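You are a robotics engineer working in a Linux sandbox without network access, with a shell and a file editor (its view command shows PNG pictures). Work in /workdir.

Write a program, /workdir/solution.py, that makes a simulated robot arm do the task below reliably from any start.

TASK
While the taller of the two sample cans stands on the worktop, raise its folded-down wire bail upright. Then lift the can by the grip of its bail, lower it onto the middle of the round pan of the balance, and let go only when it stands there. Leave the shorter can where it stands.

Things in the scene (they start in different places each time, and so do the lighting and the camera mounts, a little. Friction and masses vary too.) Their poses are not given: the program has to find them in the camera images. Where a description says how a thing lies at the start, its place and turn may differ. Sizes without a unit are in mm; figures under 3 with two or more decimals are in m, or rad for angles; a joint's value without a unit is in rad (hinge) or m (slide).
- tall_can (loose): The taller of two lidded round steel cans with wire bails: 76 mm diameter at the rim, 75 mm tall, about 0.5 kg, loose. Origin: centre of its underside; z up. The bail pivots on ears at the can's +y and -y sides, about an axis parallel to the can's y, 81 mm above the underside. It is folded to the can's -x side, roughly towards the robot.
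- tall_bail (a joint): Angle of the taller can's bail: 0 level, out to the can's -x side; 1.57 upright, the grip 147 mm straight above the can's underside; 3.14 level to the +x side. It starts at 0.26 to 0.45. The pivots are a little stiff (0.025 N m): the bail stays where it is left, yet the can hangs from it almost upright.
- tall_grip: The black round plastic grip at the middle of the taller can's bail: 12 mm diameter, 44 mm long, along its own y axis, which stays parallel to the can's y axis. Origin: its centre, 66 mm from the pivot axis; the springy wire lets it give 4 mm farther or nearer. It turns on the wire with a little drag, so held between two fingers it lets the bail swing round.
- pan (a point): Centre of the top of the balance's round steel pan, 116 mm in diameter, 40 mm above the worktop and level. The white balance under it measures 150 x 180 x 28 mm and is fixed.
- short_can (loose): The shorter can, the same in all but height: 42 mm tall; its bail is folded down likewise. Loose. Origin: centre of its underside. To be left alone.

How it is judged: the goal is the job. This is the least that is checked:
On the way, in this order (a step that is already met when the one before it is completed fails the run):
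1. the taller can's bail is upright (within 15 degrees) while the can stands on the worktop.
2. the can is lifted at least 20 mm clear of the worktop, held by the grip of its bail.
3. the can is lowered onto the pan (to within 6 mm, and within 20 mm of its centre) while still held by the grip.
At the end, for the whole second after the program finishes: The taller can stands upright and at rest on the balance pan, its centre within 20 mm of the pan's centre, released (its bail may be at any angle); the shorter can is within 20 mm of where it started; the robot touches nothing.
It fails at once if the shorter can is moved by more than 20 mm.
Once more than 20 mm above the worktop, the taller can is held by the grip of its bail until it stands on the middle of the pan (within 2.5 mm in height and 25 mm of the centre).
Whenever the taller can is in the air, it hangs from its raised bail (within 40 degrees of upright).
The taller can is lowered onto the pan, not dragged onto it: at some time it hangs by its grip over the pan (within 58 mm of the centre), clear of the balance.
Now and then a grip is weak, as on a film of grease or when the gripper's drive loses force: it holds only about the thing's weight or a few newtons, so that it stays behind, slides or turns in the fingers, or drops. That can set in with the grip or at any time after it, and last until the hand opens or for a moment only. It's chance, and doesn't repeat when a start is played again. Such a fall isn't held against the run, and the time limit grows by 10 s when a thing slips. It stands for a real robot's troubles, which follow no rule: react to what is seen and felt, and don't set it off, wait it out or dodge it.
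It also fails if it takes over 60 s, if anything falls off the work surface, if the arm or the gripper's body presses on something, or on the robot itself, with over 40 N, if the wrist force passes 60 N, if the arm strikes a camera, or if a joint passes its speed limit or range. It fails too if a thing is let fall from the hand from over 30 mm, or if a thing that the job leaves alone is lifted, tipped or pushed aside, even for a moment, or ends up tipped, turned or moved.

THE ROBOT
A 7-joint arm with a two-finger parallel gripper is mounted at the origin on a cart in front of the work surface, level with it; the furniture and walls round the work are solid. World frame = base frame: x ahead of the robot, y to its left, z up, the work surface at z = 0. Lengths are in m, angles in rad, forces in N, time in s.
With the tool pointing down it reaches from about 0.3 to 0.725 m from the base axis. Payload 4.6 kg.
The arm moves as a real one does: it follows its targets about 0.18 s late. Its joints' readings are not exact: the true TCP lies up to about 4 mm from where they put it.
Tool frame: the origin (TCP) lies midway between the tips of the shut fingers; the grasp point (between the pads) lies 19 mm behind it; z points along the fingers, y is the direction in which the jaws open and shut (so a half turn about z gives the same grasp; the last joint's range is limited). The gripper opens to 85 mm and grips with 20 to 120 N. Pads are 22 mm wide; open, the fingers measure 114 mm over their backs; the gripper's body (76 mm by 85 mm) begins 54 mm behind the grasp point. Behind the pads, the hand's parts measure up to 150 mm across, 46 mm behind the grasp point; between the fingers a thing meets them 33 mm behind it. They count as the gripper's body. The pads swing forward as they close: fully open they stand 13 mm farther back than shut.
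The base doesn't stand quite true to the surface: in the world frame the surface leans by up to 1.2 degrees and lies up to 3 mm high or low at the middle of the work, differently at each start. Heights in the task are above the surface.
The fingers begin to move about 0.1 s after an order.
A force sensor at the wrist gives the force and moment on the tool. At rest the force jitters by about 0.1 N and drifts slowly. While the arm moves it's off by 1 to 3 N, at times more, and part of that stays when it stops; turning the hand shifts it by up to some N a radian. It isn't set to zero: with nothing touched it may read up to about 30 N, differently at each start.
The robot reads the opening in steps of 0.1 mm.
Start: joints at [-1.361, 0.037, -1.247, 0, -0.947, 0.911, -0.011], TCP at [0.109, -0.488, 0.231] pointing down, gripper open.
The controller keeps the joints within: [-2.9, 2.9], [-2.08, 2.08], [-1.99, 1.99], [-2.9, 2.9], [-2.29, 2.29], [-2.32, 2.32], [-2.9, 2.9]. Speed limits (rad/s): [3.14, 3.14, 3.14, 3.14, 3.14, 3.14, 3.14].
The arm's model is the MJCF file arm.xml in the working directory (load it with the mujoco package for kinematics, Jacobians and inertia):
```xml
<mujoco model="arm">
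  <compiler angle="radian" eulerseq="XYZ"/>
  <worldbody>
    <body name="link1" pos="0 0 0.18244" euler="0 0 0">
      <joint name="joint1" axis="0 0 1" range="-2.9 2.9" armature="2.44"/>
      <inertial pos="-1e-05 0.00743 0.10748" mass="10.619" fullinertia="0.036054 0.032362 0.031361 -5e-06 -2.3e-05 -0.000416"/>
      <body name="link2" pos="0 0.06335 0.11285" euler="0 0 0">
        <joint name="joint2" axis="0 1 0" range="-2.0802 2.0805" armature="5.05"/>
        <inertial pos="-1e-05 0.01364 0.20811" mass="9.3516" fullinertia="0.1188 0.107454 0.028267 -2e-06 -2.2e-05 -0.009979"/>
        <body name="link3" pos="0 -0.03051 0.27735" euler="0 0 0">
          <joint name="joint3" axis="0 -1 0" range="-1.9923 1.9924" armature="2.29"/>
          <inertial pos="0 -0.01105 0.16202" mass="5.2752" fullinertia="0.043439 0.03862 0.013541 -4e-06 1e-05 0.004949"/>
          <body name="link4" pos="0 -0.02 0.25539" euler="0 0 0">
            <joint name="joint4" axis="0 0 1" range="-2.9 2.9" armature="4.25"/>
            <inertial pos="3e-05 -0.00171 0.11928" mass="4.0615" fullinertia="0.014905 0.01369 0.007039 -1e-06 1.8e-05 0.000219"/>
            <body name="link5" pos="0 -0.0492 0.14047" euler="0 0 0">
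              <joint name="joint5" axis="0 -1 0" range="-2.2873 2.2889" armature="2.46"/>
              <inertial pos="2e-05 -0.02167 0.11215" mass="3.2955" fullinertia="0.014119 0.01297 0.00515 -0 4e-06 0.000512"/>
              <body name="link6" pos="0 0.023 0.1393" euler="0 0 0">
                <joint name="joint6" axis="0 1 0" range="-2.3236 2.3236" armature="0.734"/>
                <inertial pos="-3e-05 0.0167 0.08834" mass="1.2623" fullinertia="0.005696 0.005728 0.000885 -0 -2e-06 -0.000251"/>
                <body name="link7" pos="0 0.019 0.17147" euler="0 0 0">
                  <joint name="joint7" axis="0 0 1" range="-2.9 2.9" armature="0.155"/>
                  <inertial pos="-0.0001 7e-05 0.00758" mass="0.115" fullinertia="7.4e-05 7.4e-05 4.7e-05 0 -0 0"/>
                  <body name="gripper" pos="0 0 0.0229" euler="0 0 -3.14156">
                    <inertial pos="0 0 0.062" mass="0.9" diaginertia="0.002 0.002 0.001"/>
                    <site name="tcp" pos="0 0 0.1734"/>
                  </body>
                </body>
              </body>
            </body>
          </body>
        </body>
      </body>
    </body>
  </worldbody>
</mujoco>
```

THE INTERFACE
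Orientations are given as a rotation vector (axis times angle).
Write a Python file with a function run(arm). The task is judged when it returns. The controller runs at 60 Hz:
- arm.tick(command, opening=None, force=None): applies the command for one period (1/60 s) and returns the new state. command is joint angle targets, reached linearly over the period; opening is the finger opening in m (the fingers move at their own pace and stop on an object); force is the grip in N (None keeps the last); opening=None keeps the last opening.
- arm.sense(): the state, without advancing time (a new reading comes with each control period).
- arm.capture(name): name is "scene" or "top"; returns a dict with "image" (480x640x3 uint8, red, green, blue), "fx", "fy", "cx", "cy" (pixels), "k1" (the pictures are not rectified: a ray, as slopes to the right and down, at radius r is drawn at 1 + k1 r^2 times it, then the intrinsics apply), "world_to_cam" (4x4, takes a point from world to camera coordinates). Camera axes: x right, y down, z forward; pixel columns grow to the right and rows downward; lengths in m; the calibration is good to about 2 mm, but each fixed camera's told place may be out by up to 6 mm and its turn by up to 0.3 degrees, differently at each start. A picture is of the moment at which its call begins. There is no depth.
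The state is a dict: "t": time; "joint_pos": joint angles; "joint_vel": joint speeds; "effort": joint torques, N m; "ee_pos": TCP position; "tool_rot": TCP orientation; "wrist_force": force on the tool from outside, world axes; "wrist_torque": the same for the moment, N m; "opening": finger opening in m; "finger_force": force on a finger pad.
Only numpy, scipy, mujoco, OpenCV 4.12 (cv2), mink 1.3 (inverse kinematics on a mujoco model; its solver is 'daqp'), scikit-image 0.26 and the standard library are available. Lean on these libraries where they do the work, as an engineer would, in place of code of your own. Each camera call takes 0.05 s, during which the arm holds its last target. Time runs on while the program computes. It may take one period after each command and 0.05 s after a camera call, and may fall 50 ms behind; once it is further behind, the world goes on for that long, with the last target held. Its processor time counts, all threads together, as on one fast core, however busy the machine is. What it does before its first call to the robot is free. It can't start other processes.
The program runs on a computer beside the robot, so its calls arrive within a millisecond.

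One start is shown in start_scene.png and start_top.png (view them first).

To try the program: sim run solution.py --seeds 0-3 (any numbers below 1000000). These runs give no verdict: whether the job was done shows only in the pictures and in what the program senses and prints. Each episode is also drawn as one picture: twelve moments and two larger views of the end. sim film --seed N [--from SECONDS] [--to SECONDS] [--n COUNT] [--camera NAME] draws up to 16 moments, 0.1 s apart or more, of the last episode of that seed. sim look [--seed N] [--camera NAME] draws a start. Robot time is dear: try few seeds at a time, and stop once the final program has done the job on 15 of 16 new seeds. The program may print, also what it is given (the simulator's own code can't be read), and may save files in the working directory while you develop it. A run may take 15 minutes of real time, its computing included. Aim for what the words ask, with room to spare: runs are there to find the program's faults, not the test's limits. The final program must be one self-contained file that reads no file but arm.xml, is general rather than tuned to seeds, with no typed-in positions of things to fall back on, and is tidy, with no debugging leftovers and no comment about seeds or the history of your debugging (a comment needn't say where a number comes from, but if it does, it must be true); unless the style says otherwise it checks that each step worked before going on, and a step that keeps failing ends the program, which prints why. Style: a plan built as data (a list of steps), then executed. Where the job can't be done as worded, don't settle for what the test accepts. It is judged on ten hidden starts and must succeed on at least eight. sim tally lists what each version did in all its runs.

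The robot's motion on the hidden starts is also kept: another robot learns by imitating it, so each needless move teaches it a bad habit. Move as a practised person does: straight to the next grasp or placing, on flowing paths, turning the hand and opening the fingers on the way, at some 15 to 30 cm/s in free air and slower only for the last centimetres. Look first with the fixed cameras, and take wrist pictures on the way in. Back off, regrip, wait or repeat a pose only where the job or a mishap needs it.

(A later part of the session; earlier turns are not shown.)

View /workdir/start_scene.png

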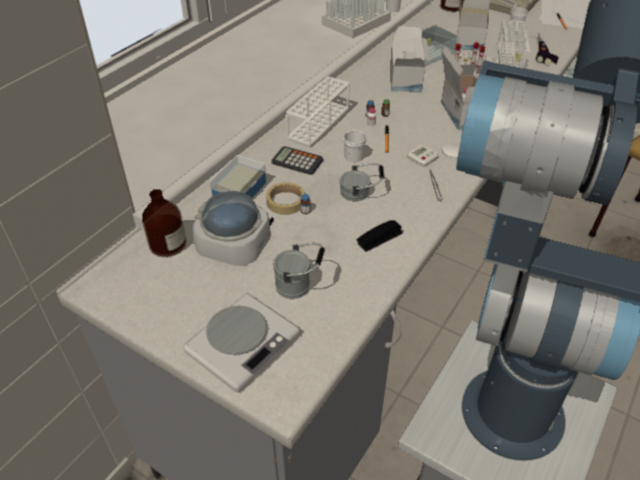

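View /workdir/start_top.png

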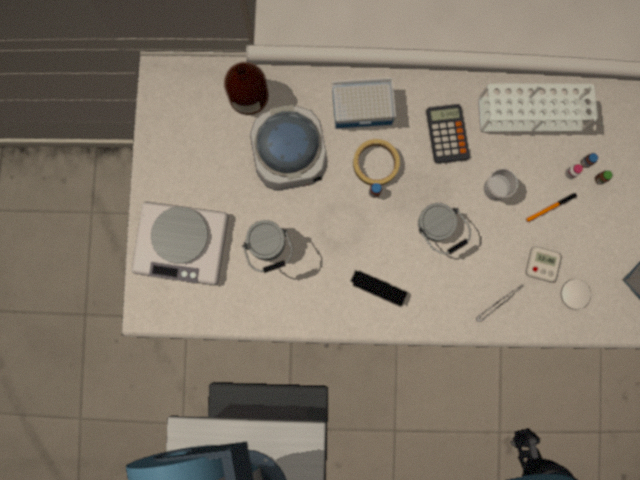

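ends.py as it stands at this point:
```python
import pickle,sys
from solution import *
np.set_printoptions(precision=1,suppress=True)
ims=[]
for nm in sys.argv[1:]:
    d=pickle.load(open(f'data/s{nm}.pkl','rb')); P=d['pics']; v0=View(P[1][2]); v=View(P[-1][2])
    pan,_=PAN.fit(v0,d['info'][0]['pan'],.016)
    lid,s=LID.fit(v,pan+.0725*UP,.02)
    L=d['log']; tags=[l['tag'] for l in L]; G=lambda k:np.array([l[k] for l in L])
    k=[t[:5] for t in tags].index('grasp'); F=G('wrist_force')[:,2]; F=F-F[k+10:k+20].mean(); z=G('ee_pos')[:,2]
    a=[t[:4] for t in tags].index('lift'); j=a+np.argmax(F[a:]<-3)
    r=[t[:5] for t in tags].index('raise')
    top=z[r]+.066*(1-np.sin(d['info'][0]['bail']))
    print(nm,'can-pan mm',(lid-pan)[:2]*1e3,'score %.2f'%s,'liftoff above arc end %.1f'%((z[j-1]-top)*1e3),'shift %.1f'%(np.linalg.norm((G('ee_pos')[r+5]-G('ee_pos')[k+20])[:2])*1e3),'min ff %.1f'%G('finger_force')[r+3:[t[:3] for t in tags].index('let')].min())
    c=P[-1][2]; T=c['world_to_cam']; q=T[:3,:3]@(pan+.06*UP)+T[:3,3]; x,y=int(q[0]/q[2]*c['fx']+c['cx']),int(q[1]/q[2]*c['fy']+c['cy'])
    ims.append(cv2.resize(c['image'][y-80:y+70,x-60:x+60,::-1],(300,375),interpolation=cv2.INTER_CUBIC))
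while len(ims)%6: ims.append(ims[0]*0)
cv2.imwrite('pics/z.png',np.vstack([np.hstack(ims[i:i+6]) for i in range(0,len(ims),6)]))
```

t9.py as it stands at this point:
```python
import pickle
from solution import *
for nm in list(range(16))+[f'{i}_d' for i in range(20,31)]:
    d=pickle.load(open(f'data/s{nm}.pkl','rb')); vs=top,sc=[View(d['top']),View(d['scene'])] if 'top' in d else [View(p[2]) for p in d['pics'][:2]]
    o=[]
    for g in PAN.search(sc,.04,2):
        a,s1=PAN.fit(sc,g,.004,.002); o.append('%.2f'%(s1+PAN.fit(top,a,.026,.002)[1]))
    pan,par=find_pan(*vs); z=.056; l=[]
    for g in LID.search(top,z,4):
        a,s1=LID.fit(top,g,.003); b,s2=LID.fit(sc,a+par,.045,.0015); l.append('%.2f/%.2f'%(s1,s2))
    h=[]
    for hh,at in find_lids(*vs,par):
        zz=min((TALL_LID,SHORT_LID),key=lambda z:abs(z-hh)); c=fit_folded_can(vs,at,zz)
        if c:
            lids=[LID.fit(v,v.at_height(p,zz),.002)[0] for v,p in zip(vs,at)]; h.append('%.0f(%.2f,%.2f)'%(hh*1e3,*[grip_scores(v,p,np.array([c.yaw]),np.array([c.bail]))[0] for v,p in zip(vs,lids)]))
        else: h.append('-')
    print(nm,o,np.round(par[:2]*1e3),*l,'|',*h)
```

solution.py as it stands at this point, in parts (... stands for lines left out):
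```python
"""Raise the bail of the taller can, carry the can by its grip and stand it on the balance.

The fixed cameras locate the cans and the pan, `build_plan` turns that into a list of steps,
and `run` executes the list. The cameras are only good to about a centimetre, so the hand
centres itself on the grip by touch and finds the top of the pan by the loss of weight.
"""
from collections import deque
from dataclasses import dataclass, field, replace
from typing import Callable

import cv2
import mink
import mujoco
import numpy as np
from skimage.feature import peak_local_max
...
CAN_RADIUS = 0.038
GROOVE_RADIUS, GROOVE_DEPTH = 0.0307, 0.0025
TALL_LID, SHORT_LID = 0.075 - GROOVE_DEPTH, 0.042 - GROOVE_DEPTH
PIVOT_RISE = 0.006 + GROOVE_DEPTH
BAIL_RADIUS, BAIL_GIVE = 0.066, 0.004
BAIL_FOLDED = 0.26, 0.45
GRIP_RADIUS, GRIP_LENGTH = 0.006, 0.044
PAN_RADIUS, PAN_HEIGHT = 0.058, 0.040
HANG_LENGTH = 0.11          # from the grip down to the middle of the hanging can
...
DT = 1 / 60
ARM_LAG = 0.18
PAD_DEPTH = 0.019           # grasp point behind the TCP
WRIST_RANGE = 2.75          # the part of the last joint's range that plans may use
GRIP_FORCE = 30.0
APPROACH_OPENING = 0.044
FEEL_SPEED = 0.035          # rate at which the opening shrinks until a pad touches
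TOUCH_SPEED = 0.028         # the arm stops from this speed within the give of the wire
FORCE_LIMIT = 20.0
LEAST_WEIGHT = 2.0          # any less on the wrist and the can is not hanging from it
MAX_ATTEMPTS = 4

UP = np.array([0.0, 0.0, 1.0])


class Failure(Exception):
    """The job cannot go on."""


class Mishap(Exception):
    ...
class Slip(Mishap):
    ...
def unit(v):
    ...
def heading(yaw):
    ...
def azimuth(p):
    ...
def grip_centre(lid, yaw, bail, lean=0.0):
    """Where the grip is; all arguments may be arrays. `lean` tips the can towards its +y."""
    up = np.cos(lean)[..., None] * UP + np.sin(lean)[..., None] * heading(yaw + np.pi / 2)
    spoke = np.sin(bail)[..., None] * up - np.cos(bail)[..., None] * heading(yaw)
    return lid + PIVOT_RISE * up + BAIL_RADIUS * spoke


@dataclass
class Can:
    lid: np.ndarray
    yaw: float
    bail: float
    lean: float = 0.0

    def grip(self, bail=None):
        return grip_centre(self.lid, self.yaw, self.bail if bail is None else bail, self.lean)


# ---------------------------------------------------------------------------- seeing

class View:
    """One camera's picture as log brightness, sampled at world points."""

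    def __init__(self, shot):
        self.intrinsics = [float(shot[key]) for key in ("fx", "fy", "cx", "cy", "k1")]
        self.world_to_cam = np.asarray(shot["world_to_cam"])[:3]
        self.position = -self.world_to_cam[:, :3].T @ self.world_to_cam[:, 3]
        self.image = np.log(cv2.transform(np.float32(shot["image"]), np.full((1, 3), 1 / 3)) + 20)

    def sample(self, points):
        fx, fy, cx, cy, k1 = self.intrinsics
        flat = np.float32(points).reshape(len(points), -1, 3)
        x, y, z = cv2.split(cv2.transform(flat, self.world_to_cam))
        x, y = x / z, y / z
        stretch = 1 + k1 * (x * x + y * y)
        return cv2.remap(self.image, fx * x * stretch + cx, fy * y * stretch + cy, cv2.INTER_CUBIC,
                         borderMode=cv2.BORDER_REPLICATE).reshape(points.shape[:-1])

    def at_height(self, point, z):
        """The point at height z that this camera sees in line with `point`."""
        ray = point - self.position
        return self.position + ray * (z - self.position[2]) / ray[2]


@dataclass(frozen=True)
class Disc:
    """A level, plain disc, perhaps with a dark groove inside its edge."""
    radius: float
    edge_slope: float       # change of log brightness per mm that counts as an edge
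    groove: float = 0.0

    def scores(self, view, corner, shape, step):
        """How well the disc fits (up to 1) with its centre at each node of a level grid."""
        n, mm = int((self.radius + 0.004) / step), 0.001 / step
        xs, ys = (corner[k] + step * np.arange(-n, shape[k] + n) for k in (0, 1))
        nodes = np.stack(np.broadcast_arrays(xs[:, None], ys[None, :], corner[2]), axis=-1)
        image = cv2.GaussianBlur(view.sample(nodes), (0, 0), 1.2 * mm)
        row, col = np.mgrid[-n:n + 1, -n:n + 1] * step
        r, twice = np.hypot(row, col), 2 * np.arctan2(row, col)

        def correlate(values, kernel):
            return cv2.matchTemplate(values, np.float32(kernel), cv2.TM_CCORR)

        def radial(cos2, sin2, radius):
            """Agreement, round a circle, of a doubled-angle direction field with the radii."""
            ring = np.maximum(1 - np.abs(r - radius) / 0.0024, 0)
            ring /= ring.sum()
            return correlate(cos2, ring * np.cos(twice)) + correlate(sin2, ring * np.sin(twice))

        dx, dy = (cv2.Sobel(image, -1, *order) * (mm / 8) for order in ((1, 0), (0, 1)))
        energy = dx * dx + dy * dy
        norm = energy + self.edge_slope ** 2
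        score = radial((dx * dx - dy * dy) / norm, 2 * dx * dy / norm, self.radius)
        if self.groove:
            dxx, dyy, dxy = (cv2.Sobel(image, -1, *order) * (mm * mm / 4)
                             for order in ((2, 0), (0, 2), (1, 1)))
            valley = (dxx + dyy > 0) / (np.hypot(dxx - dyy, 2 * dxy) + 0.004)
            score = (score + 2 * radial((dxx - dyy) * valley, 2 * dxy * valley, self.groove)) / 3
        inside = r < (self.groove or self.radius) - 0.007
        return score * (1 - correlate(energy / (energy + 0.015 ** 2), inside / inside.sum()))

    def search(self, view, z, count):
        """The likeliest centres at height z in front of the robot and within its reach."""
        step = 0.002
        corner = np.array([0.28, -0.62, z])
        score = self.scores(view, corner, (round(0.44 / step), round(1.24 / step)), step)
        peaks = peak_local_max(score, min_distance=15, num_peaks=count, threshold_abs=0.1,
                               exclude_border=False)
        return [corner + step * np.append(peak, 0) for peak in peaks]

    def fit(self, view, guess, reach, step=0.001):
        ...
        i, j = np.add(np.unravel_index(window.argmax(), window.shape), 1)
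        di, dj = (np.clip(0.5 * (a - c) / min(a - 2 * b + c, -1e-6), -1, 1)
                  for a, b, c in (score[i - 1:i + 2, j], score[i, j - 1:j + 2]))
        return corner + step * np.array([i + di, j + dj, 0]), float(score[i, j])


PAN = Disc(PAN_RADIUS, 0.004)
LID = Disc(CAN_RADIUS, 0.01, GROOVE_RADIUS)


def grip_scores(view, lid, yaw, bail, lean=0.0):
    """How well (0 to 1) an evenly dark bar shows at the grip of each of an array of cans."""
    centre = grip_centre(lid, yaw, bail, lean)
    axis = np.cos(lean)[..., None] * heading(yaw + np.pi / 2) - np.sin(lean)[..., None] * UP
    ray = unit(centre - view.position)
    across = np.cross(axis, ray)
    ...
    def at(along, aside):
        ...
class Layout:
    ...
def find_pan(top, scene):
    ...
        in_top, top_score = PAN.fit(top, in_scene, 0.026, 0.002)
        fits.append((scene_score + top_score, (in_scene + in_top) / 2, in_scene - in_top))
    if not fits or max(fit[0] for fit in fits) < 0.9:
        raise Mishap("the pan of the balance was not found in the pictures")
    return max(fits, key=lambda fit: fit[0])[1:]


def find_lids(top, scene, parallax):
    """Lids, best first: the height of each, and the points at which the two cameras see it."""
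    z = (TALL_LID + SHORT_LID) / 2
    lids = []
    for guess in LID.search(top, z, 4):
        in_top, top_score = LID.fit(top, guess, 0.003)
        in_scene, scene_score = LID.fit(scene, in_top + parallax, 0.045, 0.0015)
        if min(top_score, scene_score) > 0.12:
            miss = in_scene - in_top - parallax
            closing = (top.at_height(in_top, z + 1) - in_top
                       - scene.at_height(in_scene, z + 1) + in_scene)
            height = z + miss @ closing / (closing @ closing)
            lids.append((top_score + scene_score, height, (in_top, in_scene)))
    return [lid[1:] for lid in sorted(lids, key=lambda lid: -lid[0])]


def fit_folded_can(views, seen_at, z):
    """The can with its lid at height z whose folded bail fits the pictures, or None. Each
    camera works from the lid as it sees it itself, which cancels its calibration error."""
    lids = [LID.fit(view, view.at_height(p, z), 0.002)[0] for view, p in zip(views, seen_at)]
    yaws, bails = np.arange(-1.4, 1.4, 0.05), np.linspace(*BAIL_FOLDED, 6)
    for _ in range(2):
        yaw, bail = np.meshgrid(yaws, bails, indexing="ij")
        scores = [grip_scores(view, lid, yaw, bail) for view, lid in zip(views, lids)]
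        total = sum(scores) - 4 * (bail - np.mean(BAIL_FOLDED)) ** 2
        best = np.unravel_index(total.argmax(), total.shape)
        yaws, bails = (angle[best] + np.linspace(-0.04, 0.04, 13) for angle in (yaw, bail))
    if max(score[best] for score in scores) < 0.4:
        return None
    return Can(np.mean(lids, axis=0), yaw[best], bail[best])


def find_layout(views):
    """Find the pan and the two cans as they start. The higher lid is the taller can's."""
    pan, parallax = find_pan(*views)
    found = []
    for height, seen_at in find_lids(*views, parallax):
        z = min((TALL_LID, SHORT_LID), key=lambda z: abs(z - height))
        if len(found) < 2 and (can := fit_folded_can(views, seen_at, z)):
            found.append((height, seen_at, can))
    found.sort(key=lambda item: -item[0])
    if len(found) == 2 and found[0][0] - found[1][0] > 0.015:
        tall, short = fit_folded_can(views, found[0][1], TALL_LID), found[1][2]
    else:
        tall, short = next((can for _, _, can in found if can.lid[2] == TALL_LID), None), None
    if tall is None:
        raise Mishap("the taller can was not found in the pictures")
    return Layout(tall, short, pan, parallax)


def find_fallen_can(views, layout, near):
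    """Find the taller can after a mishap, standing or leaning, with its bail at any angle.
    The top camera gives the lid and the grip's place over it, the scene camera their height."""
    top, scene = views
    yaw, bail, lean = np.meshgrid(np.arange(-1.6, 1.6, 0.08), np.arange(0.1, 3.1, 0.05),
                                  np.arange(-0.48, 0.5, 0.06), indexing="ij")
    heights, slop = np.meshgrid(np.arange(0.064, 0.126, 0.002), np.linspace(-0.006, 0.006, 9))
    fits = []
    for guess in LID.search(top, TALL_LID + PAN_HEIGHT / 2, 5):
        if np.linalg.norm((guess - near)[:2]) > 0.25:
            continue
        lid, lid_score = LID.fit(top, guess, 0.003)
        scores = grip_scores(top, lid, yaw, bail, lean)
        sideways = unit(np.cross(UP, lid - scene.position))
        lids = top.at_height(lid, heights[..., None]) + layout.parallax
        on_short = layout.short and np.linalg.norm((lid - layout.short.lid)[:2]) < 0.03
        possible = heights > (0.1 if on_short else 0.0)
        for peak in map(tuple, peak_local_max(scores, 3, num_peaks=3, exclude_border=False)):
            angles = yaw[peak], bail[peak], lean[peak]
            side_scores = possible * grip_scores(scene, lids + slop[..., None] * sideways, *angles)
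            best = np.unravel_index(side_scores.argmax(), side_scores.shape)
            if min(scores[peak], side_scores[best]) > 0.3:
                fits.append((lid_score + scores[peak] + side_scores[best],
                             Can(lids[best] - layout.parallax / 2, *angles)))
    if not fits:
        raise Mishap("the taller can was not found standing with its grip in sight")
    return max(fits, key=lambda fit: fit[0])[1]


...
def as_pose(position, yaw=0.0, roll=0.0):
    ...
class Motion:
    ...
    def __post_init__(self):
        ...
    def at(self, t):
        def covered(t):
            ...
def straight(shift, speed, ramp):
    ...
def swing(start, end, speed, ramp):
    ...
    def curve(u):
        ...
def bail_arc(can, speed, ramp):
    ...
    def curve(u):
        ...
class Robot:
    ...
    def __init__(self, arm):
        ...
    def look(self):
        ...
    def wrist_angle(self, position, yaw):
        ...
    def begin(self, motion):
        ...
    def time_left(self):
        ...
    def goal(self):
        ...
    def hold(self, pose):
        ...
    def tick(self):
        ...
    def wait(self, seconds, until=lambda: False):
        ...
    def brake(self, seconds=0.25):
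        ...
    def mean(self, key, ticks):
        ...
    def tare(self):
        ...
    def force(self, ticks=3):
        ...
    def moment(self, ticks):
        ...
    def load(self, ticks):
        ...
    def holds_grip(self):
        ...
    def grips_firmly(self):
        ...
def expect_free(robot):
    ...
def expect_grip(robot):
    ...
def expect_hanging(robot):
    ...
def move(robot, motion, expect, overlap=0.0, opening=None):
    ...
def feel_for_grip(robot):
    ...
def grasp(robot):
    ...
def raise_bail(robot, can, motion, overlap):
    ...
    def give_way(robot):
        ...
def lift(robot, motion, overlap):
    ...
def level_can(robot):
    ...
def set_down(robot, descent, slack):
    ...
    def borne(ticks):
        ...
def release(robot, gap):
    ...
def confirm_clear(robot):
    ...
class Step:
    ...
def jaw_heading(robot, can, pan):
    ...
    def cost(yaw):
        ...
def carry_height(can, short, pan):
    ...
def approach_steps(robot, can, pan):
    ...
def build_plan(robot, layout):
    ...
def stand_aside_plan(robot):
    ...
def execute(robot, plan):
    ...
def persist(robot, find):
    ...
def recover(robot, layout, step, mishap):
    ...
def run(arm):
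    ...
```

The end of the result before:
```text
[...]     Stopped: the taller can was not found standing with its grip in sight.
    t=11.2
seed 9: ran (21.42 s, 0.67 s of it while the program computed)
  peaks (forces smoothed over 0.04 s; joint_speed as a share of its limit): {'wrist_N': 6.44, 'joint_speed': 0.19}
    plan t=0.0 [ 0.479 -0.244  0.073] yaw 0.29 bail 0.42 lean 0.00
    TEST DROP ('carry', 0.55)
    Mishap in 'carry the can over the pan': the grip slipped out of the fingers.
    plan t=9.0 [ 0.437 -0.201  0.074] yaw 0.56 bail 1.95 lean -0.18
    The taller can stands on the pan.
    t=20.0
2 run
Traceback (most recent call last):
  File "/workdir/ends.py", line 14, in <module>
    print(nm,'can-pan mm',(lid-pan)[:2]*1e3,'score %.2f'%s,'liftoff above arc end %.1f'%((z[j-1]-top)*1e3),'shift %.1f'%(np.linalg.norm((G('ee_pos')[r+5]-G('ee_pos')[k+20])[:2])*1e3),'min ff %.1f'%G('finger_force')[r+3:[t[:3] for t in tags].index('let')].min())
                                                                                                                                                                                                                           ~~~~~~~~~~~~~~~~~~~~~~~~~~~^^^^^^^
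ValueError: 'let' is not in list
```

```bash
cd /workdir; python - <<'E'
import pickle,cv2,numpy as np
r=[]
for s in (8,9):
    P=pickle.load(open(f'data/s{s}_x.pkl','rb'))['pics']; r.append(np.hstack([cv2.resize(P[k][2]['image'][130:380,130:480,::-1],None,fx=2.6,fy=2.6,interpolation=cv2.INTER_CUBIC) for k in (2,3)]))
cv2.imwrite('pics/r.png',np.vstack(r))
E
python ends.py 9_x
```

View /workdir/pics/r.png

```text
9_x can-pan mm [1.7 5.4] score 0.24 liftoff above arc end 4.1 shift 5.3 min ff 0.0
```

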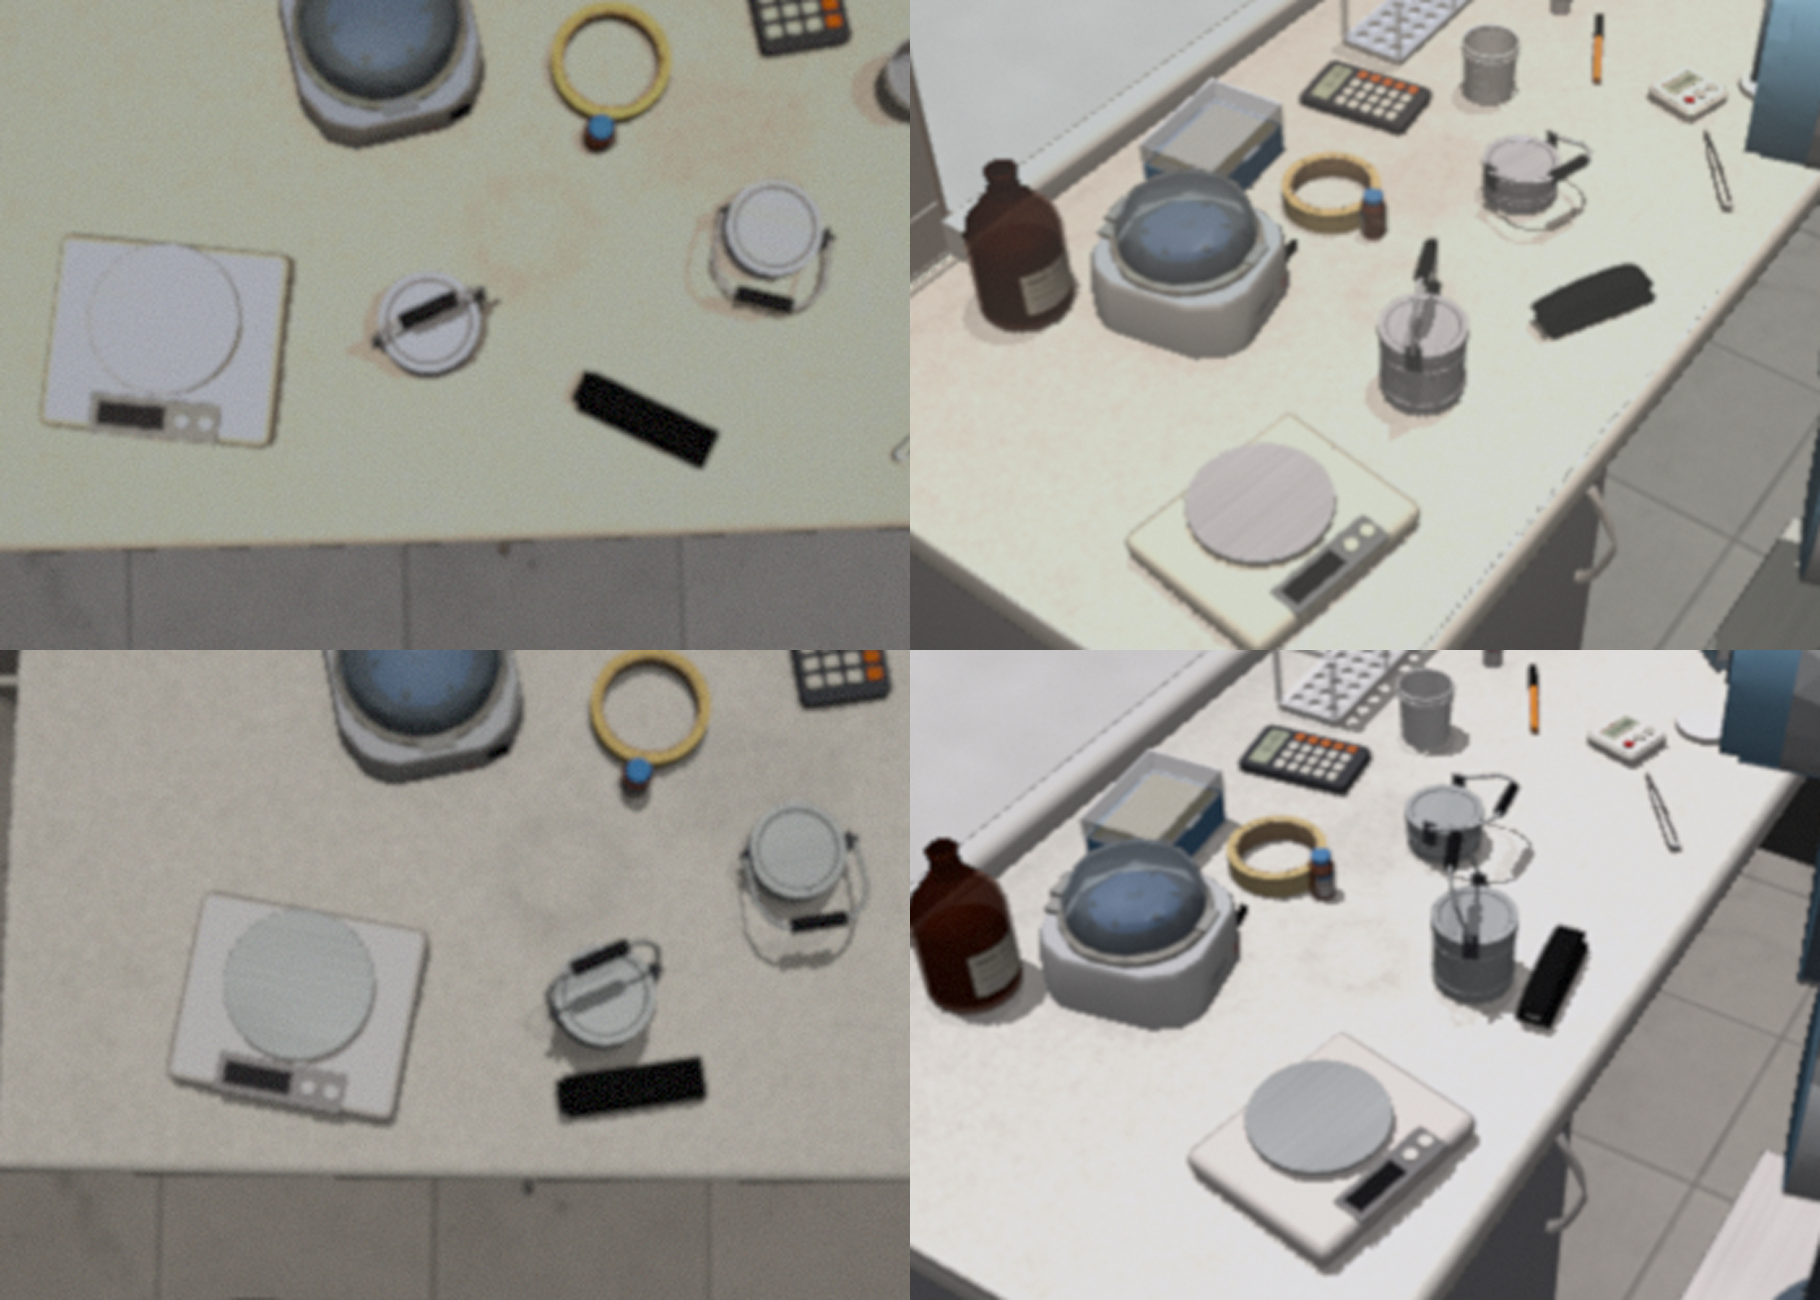

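```bash
cd /workdir; cat > t10.py <<'E'
import pickle
import solution as S
from solution import *
np.set_printoptions(precision=3,suppress=True)
for nm in ('8_x','9_x','5_x','6_y','3_x'):
    d=pickle.load(open(f'data/s{nm}.pkl','rb')); P=d['pics']; lay=find_layout([View(p[2]) for p in P[:2]]); top,scene=vs=[View(p[2]) for p in P[2:4]]
    near=[l for l in d['log'] if l['tag']=='recover'][0]['ee_pos']; print(nm,near)
    yaw, bail, lean = np.meshgrid(np.arange(-1.6, 1.6, 0.08), np.arange(0.1, 3.1, 0.05),np.arange(-0.48, 0.5, 0.06), indexing="ij")
    heights, slop = np.meshgrid(np.arange(0.064, 0.126, 0.002), np.linspace(-0.006, 0.006, 9))
    for g in LID.search(top,.0925,6):
        lid,s=LID.fit(top,g,.003); sc=grip_scores(top,lid,yaw,bail,lean); pk=np.unravel_index(sc.argmax(),sc.shape); an=yaw[pk],bail[pk],lean[pk]
        lids=top.at_height(lid,heights[...,None])+lay.parallax; ss=grip_scores(scene,lids+slop[...,None]*unit(np.cross(UP,lid-scene.position)),*an); b=np.unravel_index(ss.argmax(),ss.shape)
        print('   ',lid,'%.2f'%s,np.array(an),'%.2f %.2f'%(sc.max(),ss.max()),heights[b].round(3),slop[b].round(4))
E
python t10.py
```

```text
8_x [ 0.467 -0.104  0.17 ]
    [ 0.664 -0.246  0.092] 0.42 [ 0.24  2.65 -0.48] 0.39 0.00 0.11 -0.006
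    [ 0.532 -0.361  0.092] 0.43 [-0.32  0.4  -0.06] 0.67 0.01 0.098 0.006
    [ 0.639 -0.48   0.092] 0.22 [-0.88  0.8   0.06] 0.39 0.00 0.064 -0.006
    [ 0.713 -0.098  0.092] 0.18 [1.44 1.05 0.48] 0.19 0.00 0.064 -0.006
    [0.717 0.268 0.092] 0.16 [ 0.16  0.45 -0.3 ] 0.39 0.00 0.086 0.0045
    [ 0.469 -0.104  0.092] 0.20 [0.4  1.55 0.  ] 0.73 0.64 0.07 0.0
9_x [ 0.471 -0.209  0.207]
    [ 0.663 -0.245  0.092] 0.40 [-0.24  1.75  0.12] 0.34 0.00 0.064 -0.006
    [ 0.561 -0.35   0.092] 0.40 [0.16 0.4  0.  ] 0.56 0.05 0.088 0.0015
    [ 0.694 -0.064  0.092] 0.19 [-0.48  0.65 -0.12] 0.40 0.00 0.064 -0.006
    [0.719 0.27  0.092] 0.17 [ 0.08  0.55 -0.36] 0.38 0.00 0.09 -0.003
    [ 0.443 -0.201  0.092] 0.19 [ 0.56  1.95 -0.18] 0.63 0.57 0.074 0.0045
    [ 0.286 -0.054  0.092] 0.19 [ 0.    0.25 -0.24] 0.31 0.00 0.064 -0.006
5_x [ 0.436 -0.254  0.24 ]
    [ 0.662 -0.246  0.092] 0.47 [ 0.24  2.65 -0.42] 0.42 0.00 0.104 -0.0015
    [ 0.531 -0.13   0.092] 0.43 [-0.8   0.4  -0.12] 0.58 0.00 0.116 0.0045
    [ 0.397 -0.21   0.092] 0.23 [1.36 1.2  0.06] 0.23 0.00 0.084 -0.006
    [ 0.359 -0.204  0.092] 0.19 [-0.24  1.    0.12] 0.57 0.54 0.072 0.0015
    [ 0.681 -0.463  0.092] 0.18 [-1.12  1.6  -0.18] 0.38 0.04 0.066 0.0015
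    [0.718 0.267 0.092] 0.15 [ 0.08  0.5  -0.36] 0.36 0.00 0.096 -0.006
6_y [0.571 0.104 0.207]
    [ 0.554 -0.341  0.092] 0.45 [-0.32  0.35  0.06] 0.64 0.04 0.102 0.003
    [ 0.668 -0.247  0.092] 0.41 [-0.24  1.65  0.  ] 0.29 0.00 0.064 -0.006
    [ 0.395 -0.525  0.092] 0.25 [-0.8   1.7   0.24] 0.42 0.22 0.064 0.0
    [0.564 0.127 0.092] 0.25 [0.   1.75 0.  ] 0.69 0.71 0.112 0.0015
    [ 0.377 -0.416  0.092] 0.17 [ 0.64  1.25 -0.12] 0.31 0.17 0.106 0.006
    [ 0.659 -0.458  0.092] 0.18 [-0.32  1.5   0.06] 0.30 0.00 0.068 -0.006
3_x [0.411 0.079 0.24 ]
    [ 0.665 -0.251  0.092] 0.42 [ 0.24  2.7  -0.42] 0.30 0.00 0.064 -0.006
    [ 0.497 -0.178  0.092] 0.43 [-0.56  0.4  -0.18] 0.68 0.00 0.122 -0.006
    [0.601 0.178 0.092] 0.35 [-1.36  2.25 -0.42] 0.47 0.00 0.082 0.0045
    [ 0.472 -0.482  0.092] 0.23 [1.04 1.25 0.48] 0.48 0.31 0.094 0.006
    [ 0.305 -0.434  0.092] 0.22 [1.12 1.4  0.24] 0.51 0.11 0.114 -0.0015
    [ 0.681 -0.518  0.092] 0.21 [-1.36  0.85 -0.18] 0.36 0.00 0.064 -0.006
```

```bash
cd /workdir; python - <<'E'
s=open('solution.py').read()
def rep(a,b):
    global s
    assert s.count(a)==1,a
    s=s.replace(a,b)
def between(a,b,new):
    global s
    i=s.index(a); j=s.index(b,i) if b else len(s); s=s[:i]+new+s[j:]
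rep('"""A level, plain disc, perhaps with a dark groove inside its edge."""','"""A level disc, perhaps with a dark groove inside its edge."""')
rep("    groove: float = 0.0\n","    groove: float = 0.0\n    plain: bool = True      # nothing shows inside it\n")
rep("        inside = r <","        if not self.plain:\n            return score\n        inside = r <")
between("    def search(","        peaks =",'''    def search(self, view, z, count, area=WORK_AREA):
        """The likeliest centres at height z between the two corners of an area."""
        step = 0.002
        corner = np.append(area[0], z)
        score = self.scores(view, corner, np.int32((area[1] - area[0]) / step), step)
''')
rep("MAX_ATTEMPTS = 4\n","MAX_ATTEMPTS = 4\nWORK_AREA = np.array([[0.28, -0.62], [0.72, 0.62]])     # corners of the space ahead of the arm\n")
rep("LID = Disc(CAN_RADIUS, 0.01, GROOVE_RADIUS)\n","LID = Disc(CAN_RADIUS, 0.01, GROOVE_RADIUS)\nLID_UNDER_BAIL = replace(LID, plain=False)\n")
between("def find_lids","def find_fallen_can",'''def find_lids(top, scene, parallax):
    """Things that look like lids: the score and height of each, and where the cameras see it."""
    z = (TALL_LID + SHORT_LID) / 2
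    for guess in LID.search(top, z, 4):
        in_top, top_score = LID.fit(top, guess, 0.003)
        in_scene, scene_score = LID.fit(scene, in_top + parallax, 0.045, 0.0015)
        miss = in_scene - in_top - parallax
        closing = (top.at_height(in_top, z + 1) - in_top
                   - scene.at_height(in_scene, z + 1) + in_scene)
        height = z + miss @ closing / (closing @ closing)
        yield top_score + scene_score, height, (in_top, in_scene)


def fit_folded_can(views, seen_at, z):
    """The can with its lid at height z whose folded bail best fits the pictures, and its score.
    Each camera works from the lid as it sees it itself, which cancels its calibration error."""
    lids = [LID.fit(view, view.at_height(p, z), 0.002)[0] for view, p in zip(views, seen_at)]
    yaws, bails = np.arange(-1.4, 1.4, 0.05), np.linspace(*BAIL_FOLDED, 6)
    for _ in range(2):
        yaw, bail = np.meshgrid(yaws, bails, indexing="ij")
        score = (sum(grip_scores(view, lid, yaw, bail) for view, lid in zip(views, lids))
                 - 4 * (bail - np.mean(BAIL_FOLDED)) ** 2)
        best = np.unravel_index(score.argmax(), score.shape)
        yaws, bails = (angle[best] + np.linspace(-0.04, 0.04, 13) for angle in (yaw, bail))
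    return Can(np.mean(lids, axis=0), yaw[best], bail[best]), score[best]


def find_layout(views):
    """Find the pan and the two cans as they start. The higher lid is the taller can's."""
    pan, parallax = find_pan(*views)
    found = []
    for lid_score, height, seen_at in find_lids(*views, parallax):
        z = min((TALL_LID, SHORT_LID), key=lambda z: abs(z - height))
        can, grip_score = fit_folded_can(views, seen_at, z)
        if lid_score + grip_score > 1.25:
            found.append(Sighting(can, lid_score + grip_score, height, seen_at))
    found = sorted(found, key=lambda sighting: -sighting.score)[:2]
    found.sort(key=lambda sighting: -sighting.height)
    if len(found) == 2 and found[0].height - found[1].height > (TALL_LID - SHORT_LID) / 2:
        tall, _ = fit_folded_can(views, found[0].seen_at, TALL_LID)
        return Layout(tall, found[1].can, pan, parallax)
    if found and found[0].height > (TALL_LID + SHORT_LID) / 2:
        return Layout(found[0].can, None, pan, parallax)
    raise Mishap("the taller can was not found in the pictures")


''')
rep("@dataclass\nclass Layout:","Sighting = namedtuple(\"Sighting\", \"can score height seen_at\")\n\n\n@dataclass\nclass Layout:")
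rep("from collections import deque","from collections import deque, namedtuple")
between("    for guess in LID.search(top, TALL_LID + PAN_HEIGHT / 2, 5)","        scores = grip_scores(top, lid",'''    area = np.clip(near[:2] + [[-0.22], [0.22]], *WORK_AREA)
    for guess in LID_UNDER_BAIL.search(top, TALL_LID + PAN_HEIGHT / 2, 6, area):
        lid, lid_score = LID_UNDER_BAIL.fit(top, guess, 0.003)
''')
open('solution.py','w').write(s)
E
awk 'length>100{print FNR": "length}' solution.py
sed -i 's/LID.search(top,.0925,6)/LID_UNDER_BAIL.search(top,.0925,6,np.clip(near[:2] + [[-0.22], [0.22]], *WORK_AREA))/; s/lid,s=LID.fit/lid,s=LID_UNDER_BAIL.fit/' t10.py; cat >> t10.py <<'E'
    import time; t=time.process_time()
    try: print('  =>',find_fallen_can(vs,lay,near),time.process_time()-t)
    except Mishap as e: print('  =>',e)
E
python t10.py
cat > t9.py <<'E'
import pickle,time
from solution import *
np.set_printoptions(precision=3,suppress=True)
for nm in list(range(16))+[f'{i}_d' for i in range(20,31)]:
    d=pickle.load(open(f'data/s{nm}.pkl','rb')); vs=[View(d['top']),View(d['scene'])] if 'top' in d else [View(p[2]) for p in d['pics'][:2]]
    t=time.process_time(); L=find_layout(vs); t=time.process_time()-t
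    h=['%.2f@%.0f'%(s+fit_folded_can(vs,at,min((TALL_LID,SHORT_LID),key=lambda z:abs(z-hh)))[1],hh*1e3) for s,hh,at in find_lids(*vs,L.parallax)]
    print(nm,*h,L.tall.lid,L.short.lid,'%.2f'%t)
E
python t9.py
```

```text
8_x [ 0.467 -0.104  0.17 ]
    [ 0.469 -0.104  0.092] 0.55 [0.4  1.55 0.  ] 0.74 0.64 0.07 0.0
    [ 0.664 -0.247  0.092] 0.45 [ 0.24  2.7  -0.48] 0.41 0.00 0.082 0.006
    [ 0.674 -0.091  0.092] 0.26 [0.16 0.2  0.3 ] 0.47 0.00 0.064 -0.006
    [ 0.68  -0.05   0.092] 0.25 [-0.24  0.8  -0.36] 0.38 0.00 0.064 -0.006
    [0.406 0.039 0.092] 0.18 [1.44 1.05 0.  ] 0.21 0.12 0.07 0.006
    [0.454 0.075 0.092] 0.16 [-0.24  0.55  0.48] 0.57 0.00 0.064 -0.006
  => Can(lid=array([ 0.476, -0.106,  0.07 ]), yaw=np.float64(0.4000000000000017), bail=np.float64(1.5500000000000005), lean=np.float64(0.0)) 1.2924728179999998
9_x [ 0.471 -0.209  0.207]
    [ 0.672 -0.241  0.092] 0.48 [ 0.24  2.65 -0.48] 0.43 0.00 0.104 -0.0045
    [ 0.452 -0.207  0.092] 0.47 [0.4 1.9 0. ] 0.64 0.58 0.076 0.003
    [ 0.552 -0.346  0.092] 0.41 [ 0.08  0.65 -0.12] 0.52 0.04 0.07 -0.0045
    [ 0.682 -0.085  0.092] 0.24 [0.16 0.15 0.48] 0.47 0.00 0.064 -0.006
    [ 0.688 -0.047  0.092] 0.25 [-0.08  0.75 -0.36] 0.38 0.00 0.064 -0.006
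    [ 0.39  -0.028  0.092] 0.19 [ 0.    1.05 -0.12] 0.28 0.20 0.116 -0.006
  => Can(lid=array([ 0.446, -0.206,  0.076]), yaw=np.float64(0.4000000000000017), bail=np.float64(1.9000000000000008), lean=np.float64(0.0)) 1.1522158090000003
5_x [ 0.436 -0.254  0.24 ]
    [ 0.652 -0.246  0.092] 0.44 [0.72 2.05 0.36] 0.21 0.00 0.064 -0.006
    [ 0.523 -0.13   0.092] 0.43 [-0.72  0.55  0.12] 0.55 0.00 0.064 -0.006
    [ 0.397 -0.21   0.092] 0.36 [1.36 1.2  0.06] 0.23 0.00 0.096 0.0015
    [ 0.358 -0.209  0.092] 0.28 [-0.16  1.    0.24] 0.54 0.70 0.072 0.003
    [ 0.573 -0.074  0.092] 0.17 [-0.4   1.7   0.42] 0.53 0.00 0.064 -0.006
    [ 0.632 -0.054  0.092] 0.16 [ 0.32  0.85 -0.36] 0.48 0.38 0.124 0.0015
  => Can(lid=array([ 0.36 , -0.211,  0.072]), yaw=np.float64(-0.1599999999999988), bail=np.float64(1.0000000000000004), lean=np.float64(0.24)) 1.3388677530000006
6_y [0.571 0.104 0.207]
    [0.564 0.127 0.092] 0.51 [0.   1.75 0.  ] 0.70 0.71 0.112 0.0
    [0.501 0.062 0.092] 0.24 [ 0.88  2.05 -0.06] 0.44 0.03 0.124 0.006
    [0.648 0.265 0.092] 0.24 [ 0.08  1.7  -0.36] 0.36 0.00 0.064 -0.006
    [ 0.677 -0.09   0.092] 0.23 [0.16 0.15 0.42] 0.42 0.00 0.064 -0.006
    [ 0.696 -0.044  0.092] 0.22 [-0.4   0.75 -0.48] 0.29 0.01 0.106 0.0
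    [0.709 0.268 0.092] 0.18 [ 0.16  1.05 -0.36] 0.33 0.00 0.064 -0.006
  => Can(lid=array([0.564, 0.122, 0.112]), yaw=np.float64(1.3322676295501878e-15), bail=np.float64(1.7500000000000007), lean=np.float64(0.0)) 1.1483038299999997
3_x [0.411 0.079 0.24 ]
    [0.601 0.178 0.092] 0.37 [-1.36  2.25 -0.42] 0.47 0.00 0.082 0.0045
    [0.409 0.144 0.092] 0.19 [ 0.    0.1  -0.48] 0.56 0.00 0.064 -0.006
    [0.409 0.097 0.092] 0.18 [-0.08  0.45 -0.3 ] 0.21 0.00 0.092 0.0015
    [0.351 0.065 0.092] 0.16 [-1.52  2.25  0.36] 0.20 0.01 0.124 -0.006
    [0.375 0.263 0.092] 0.16 [1.44 0.85 0.12] 0.15 0.07 0.074 0.006
    [0.352 0.006 0.092] 0.16 [-1.52  1.35  0.36] 0.18 0.09 0.112 0.0
  => the taller can was not found standing with its grip in sight
0 2.44@70 2.13@31 0.92@15 0.51@48 [ 0.524 -0.044  0.073] [ 0.556 -0.34   0.04 ] 0.36
1 2.30@75 2.49@41 0.95@29 0.65@52 [ 0.409 -0.323  0.073] [ 0.482 -0.055  0.04 ] 0.36
2 2.01@67 2.06@40 0.89@-1 0.49@57 [ 0.475 -0.414  0.073] [ 0.448 -0.144  0.04 ] 0.31
3 2.51@74 2.47@42 1.02@28 0.46@76 [ 0.38  -0.319  0.073] [ 0.507 -0.178  0.04 ] 0.39
4 2.45@79 2.41@42 1.02@8 0.41@67 [ 0.482 -0.303  0.073] [ 0.499 -0.146  0.04 ] 0.36
5 2.48@68 2.63@35 1.03@16 0.53@61 [ 0.406 -0.403  0.073] [ 0.544 -0.129  0.04 ] 0.36
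6 2.48@78 2.36@42 0.94@24 0.48@65 [ 0.505 -0.043  0.073] [ 0.566 -0.348  0.04 ] 0.42
7 2.02@61 2.50@36 1.06@17 0.38@50 [ 0.467 -0.447  0.073] [ 0.515 -0.096  0.04 ] 0.47
8 2.59@71 2.31@39 0.93@24 0.49@66 [ 0.471 -0.102  0.073] [ 0.546 -0.373  0.04 ] 0.34
9 2.42@75 2.20@40 0.92@22 0.46@59 [ 0.479 -0.244  0.073] [ 0.565 -0.357  0.04 ] 0.44
10 2.45@72 2.18@38 1.03@19 0.36@61 [ 0.477 -0.286  0.073] [ 0.515 -0.138  0.04 ] 0.37
11 2.21@76 2.05@44 0.58@32 0.52@-14 [ 0.422 -0.224  0.073] [ 0.369 -0.321  0.04 ] 0.40
12 2.40@81 2.45@41 0.93@13 0.55@74 [ 0.51  -0.433  0.073] [ 0.554 -0.106  0.04 ] 0.39
13 2.44@73 2.42@38 0.81@20 0.44@64 [ 0.533 -0.311  0.073] [ 0.532 -0.097  0.04 ] 0.42
14 2.34@76 2.32@42 0.95@4 0.48@-2 [ 0.498 -0.287  0.073] [ 0.558 -0.145  0.04 ] 0.33
15 2.49@65 0.98@12 2.14@24 0.39@54 [ 0.465 -0.138  0.073] [ 0.552 -0.404  0.04 ] 0.46
20_d 2.10@82 1.99@47 0.99@34 0.73@14 [ 0.538 -0.346  0.073] [ 0.482 -0.145  0.04 ] 0.42
21_d 2.57@76 2.49@42 0.72@30 0.60@64 [ 0.517 -0.192  0.073] [ 0.506 -0.316  0.04 ] 0.42
22_d 2.36@75 2.46@43 0.97@25 0.58@62 [ 0.489 -0.412  0.073] [ 0.475 -0.171  0.04 ] 0.40
23_d 1.94@82 2.13@42 0.65@9 0.76@8 [ 0.409 -0.348  0.073] [ 0.454 -0.065  0.04 ] 0.41
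24_d 2.29@67 2.37@34 0.97@19 0.44@54 [ 0.546 -0.387  0.073] [ 0.471 -0.148  0.04 ] 0.43
25_d 2.02@44 1.91@77 0.67@25 0.63@4 [ 0.493 -0.262  0.073] [ 0.507 -0.151  0.04 ] 0.39
26_d 2.42@75 2.26@42 0.81@5 0.58@59 [ 0.495 -0.274  0.073] [ 0.498 -0.154  0.04 ] 0.50
27_d 2.36@65 2.36@37 1.00@27 0.52@54 [ 0.497 -0.433  0.073] [ 0.539 -0.097  0.04 ] 0.33
28_d 2.57@71 2.45@34 0.95@27 0.58@54 [ 0.503 -0.13   0.073] [ 0.455 -0.397  0.04 ] 0.33
29_d 2.46@79 2.12@52 0.85@16 0.51@82 [ 0.492 -0.074  0.073] [ 0.485 -0.371  0.04 ] 0.37
30_d 2.36@76 1.01@43 2.29@45 0.83@38 [ 0.51  -0.186  0.073] [ 0.534 -0.375  0.04 ] 0.38
```

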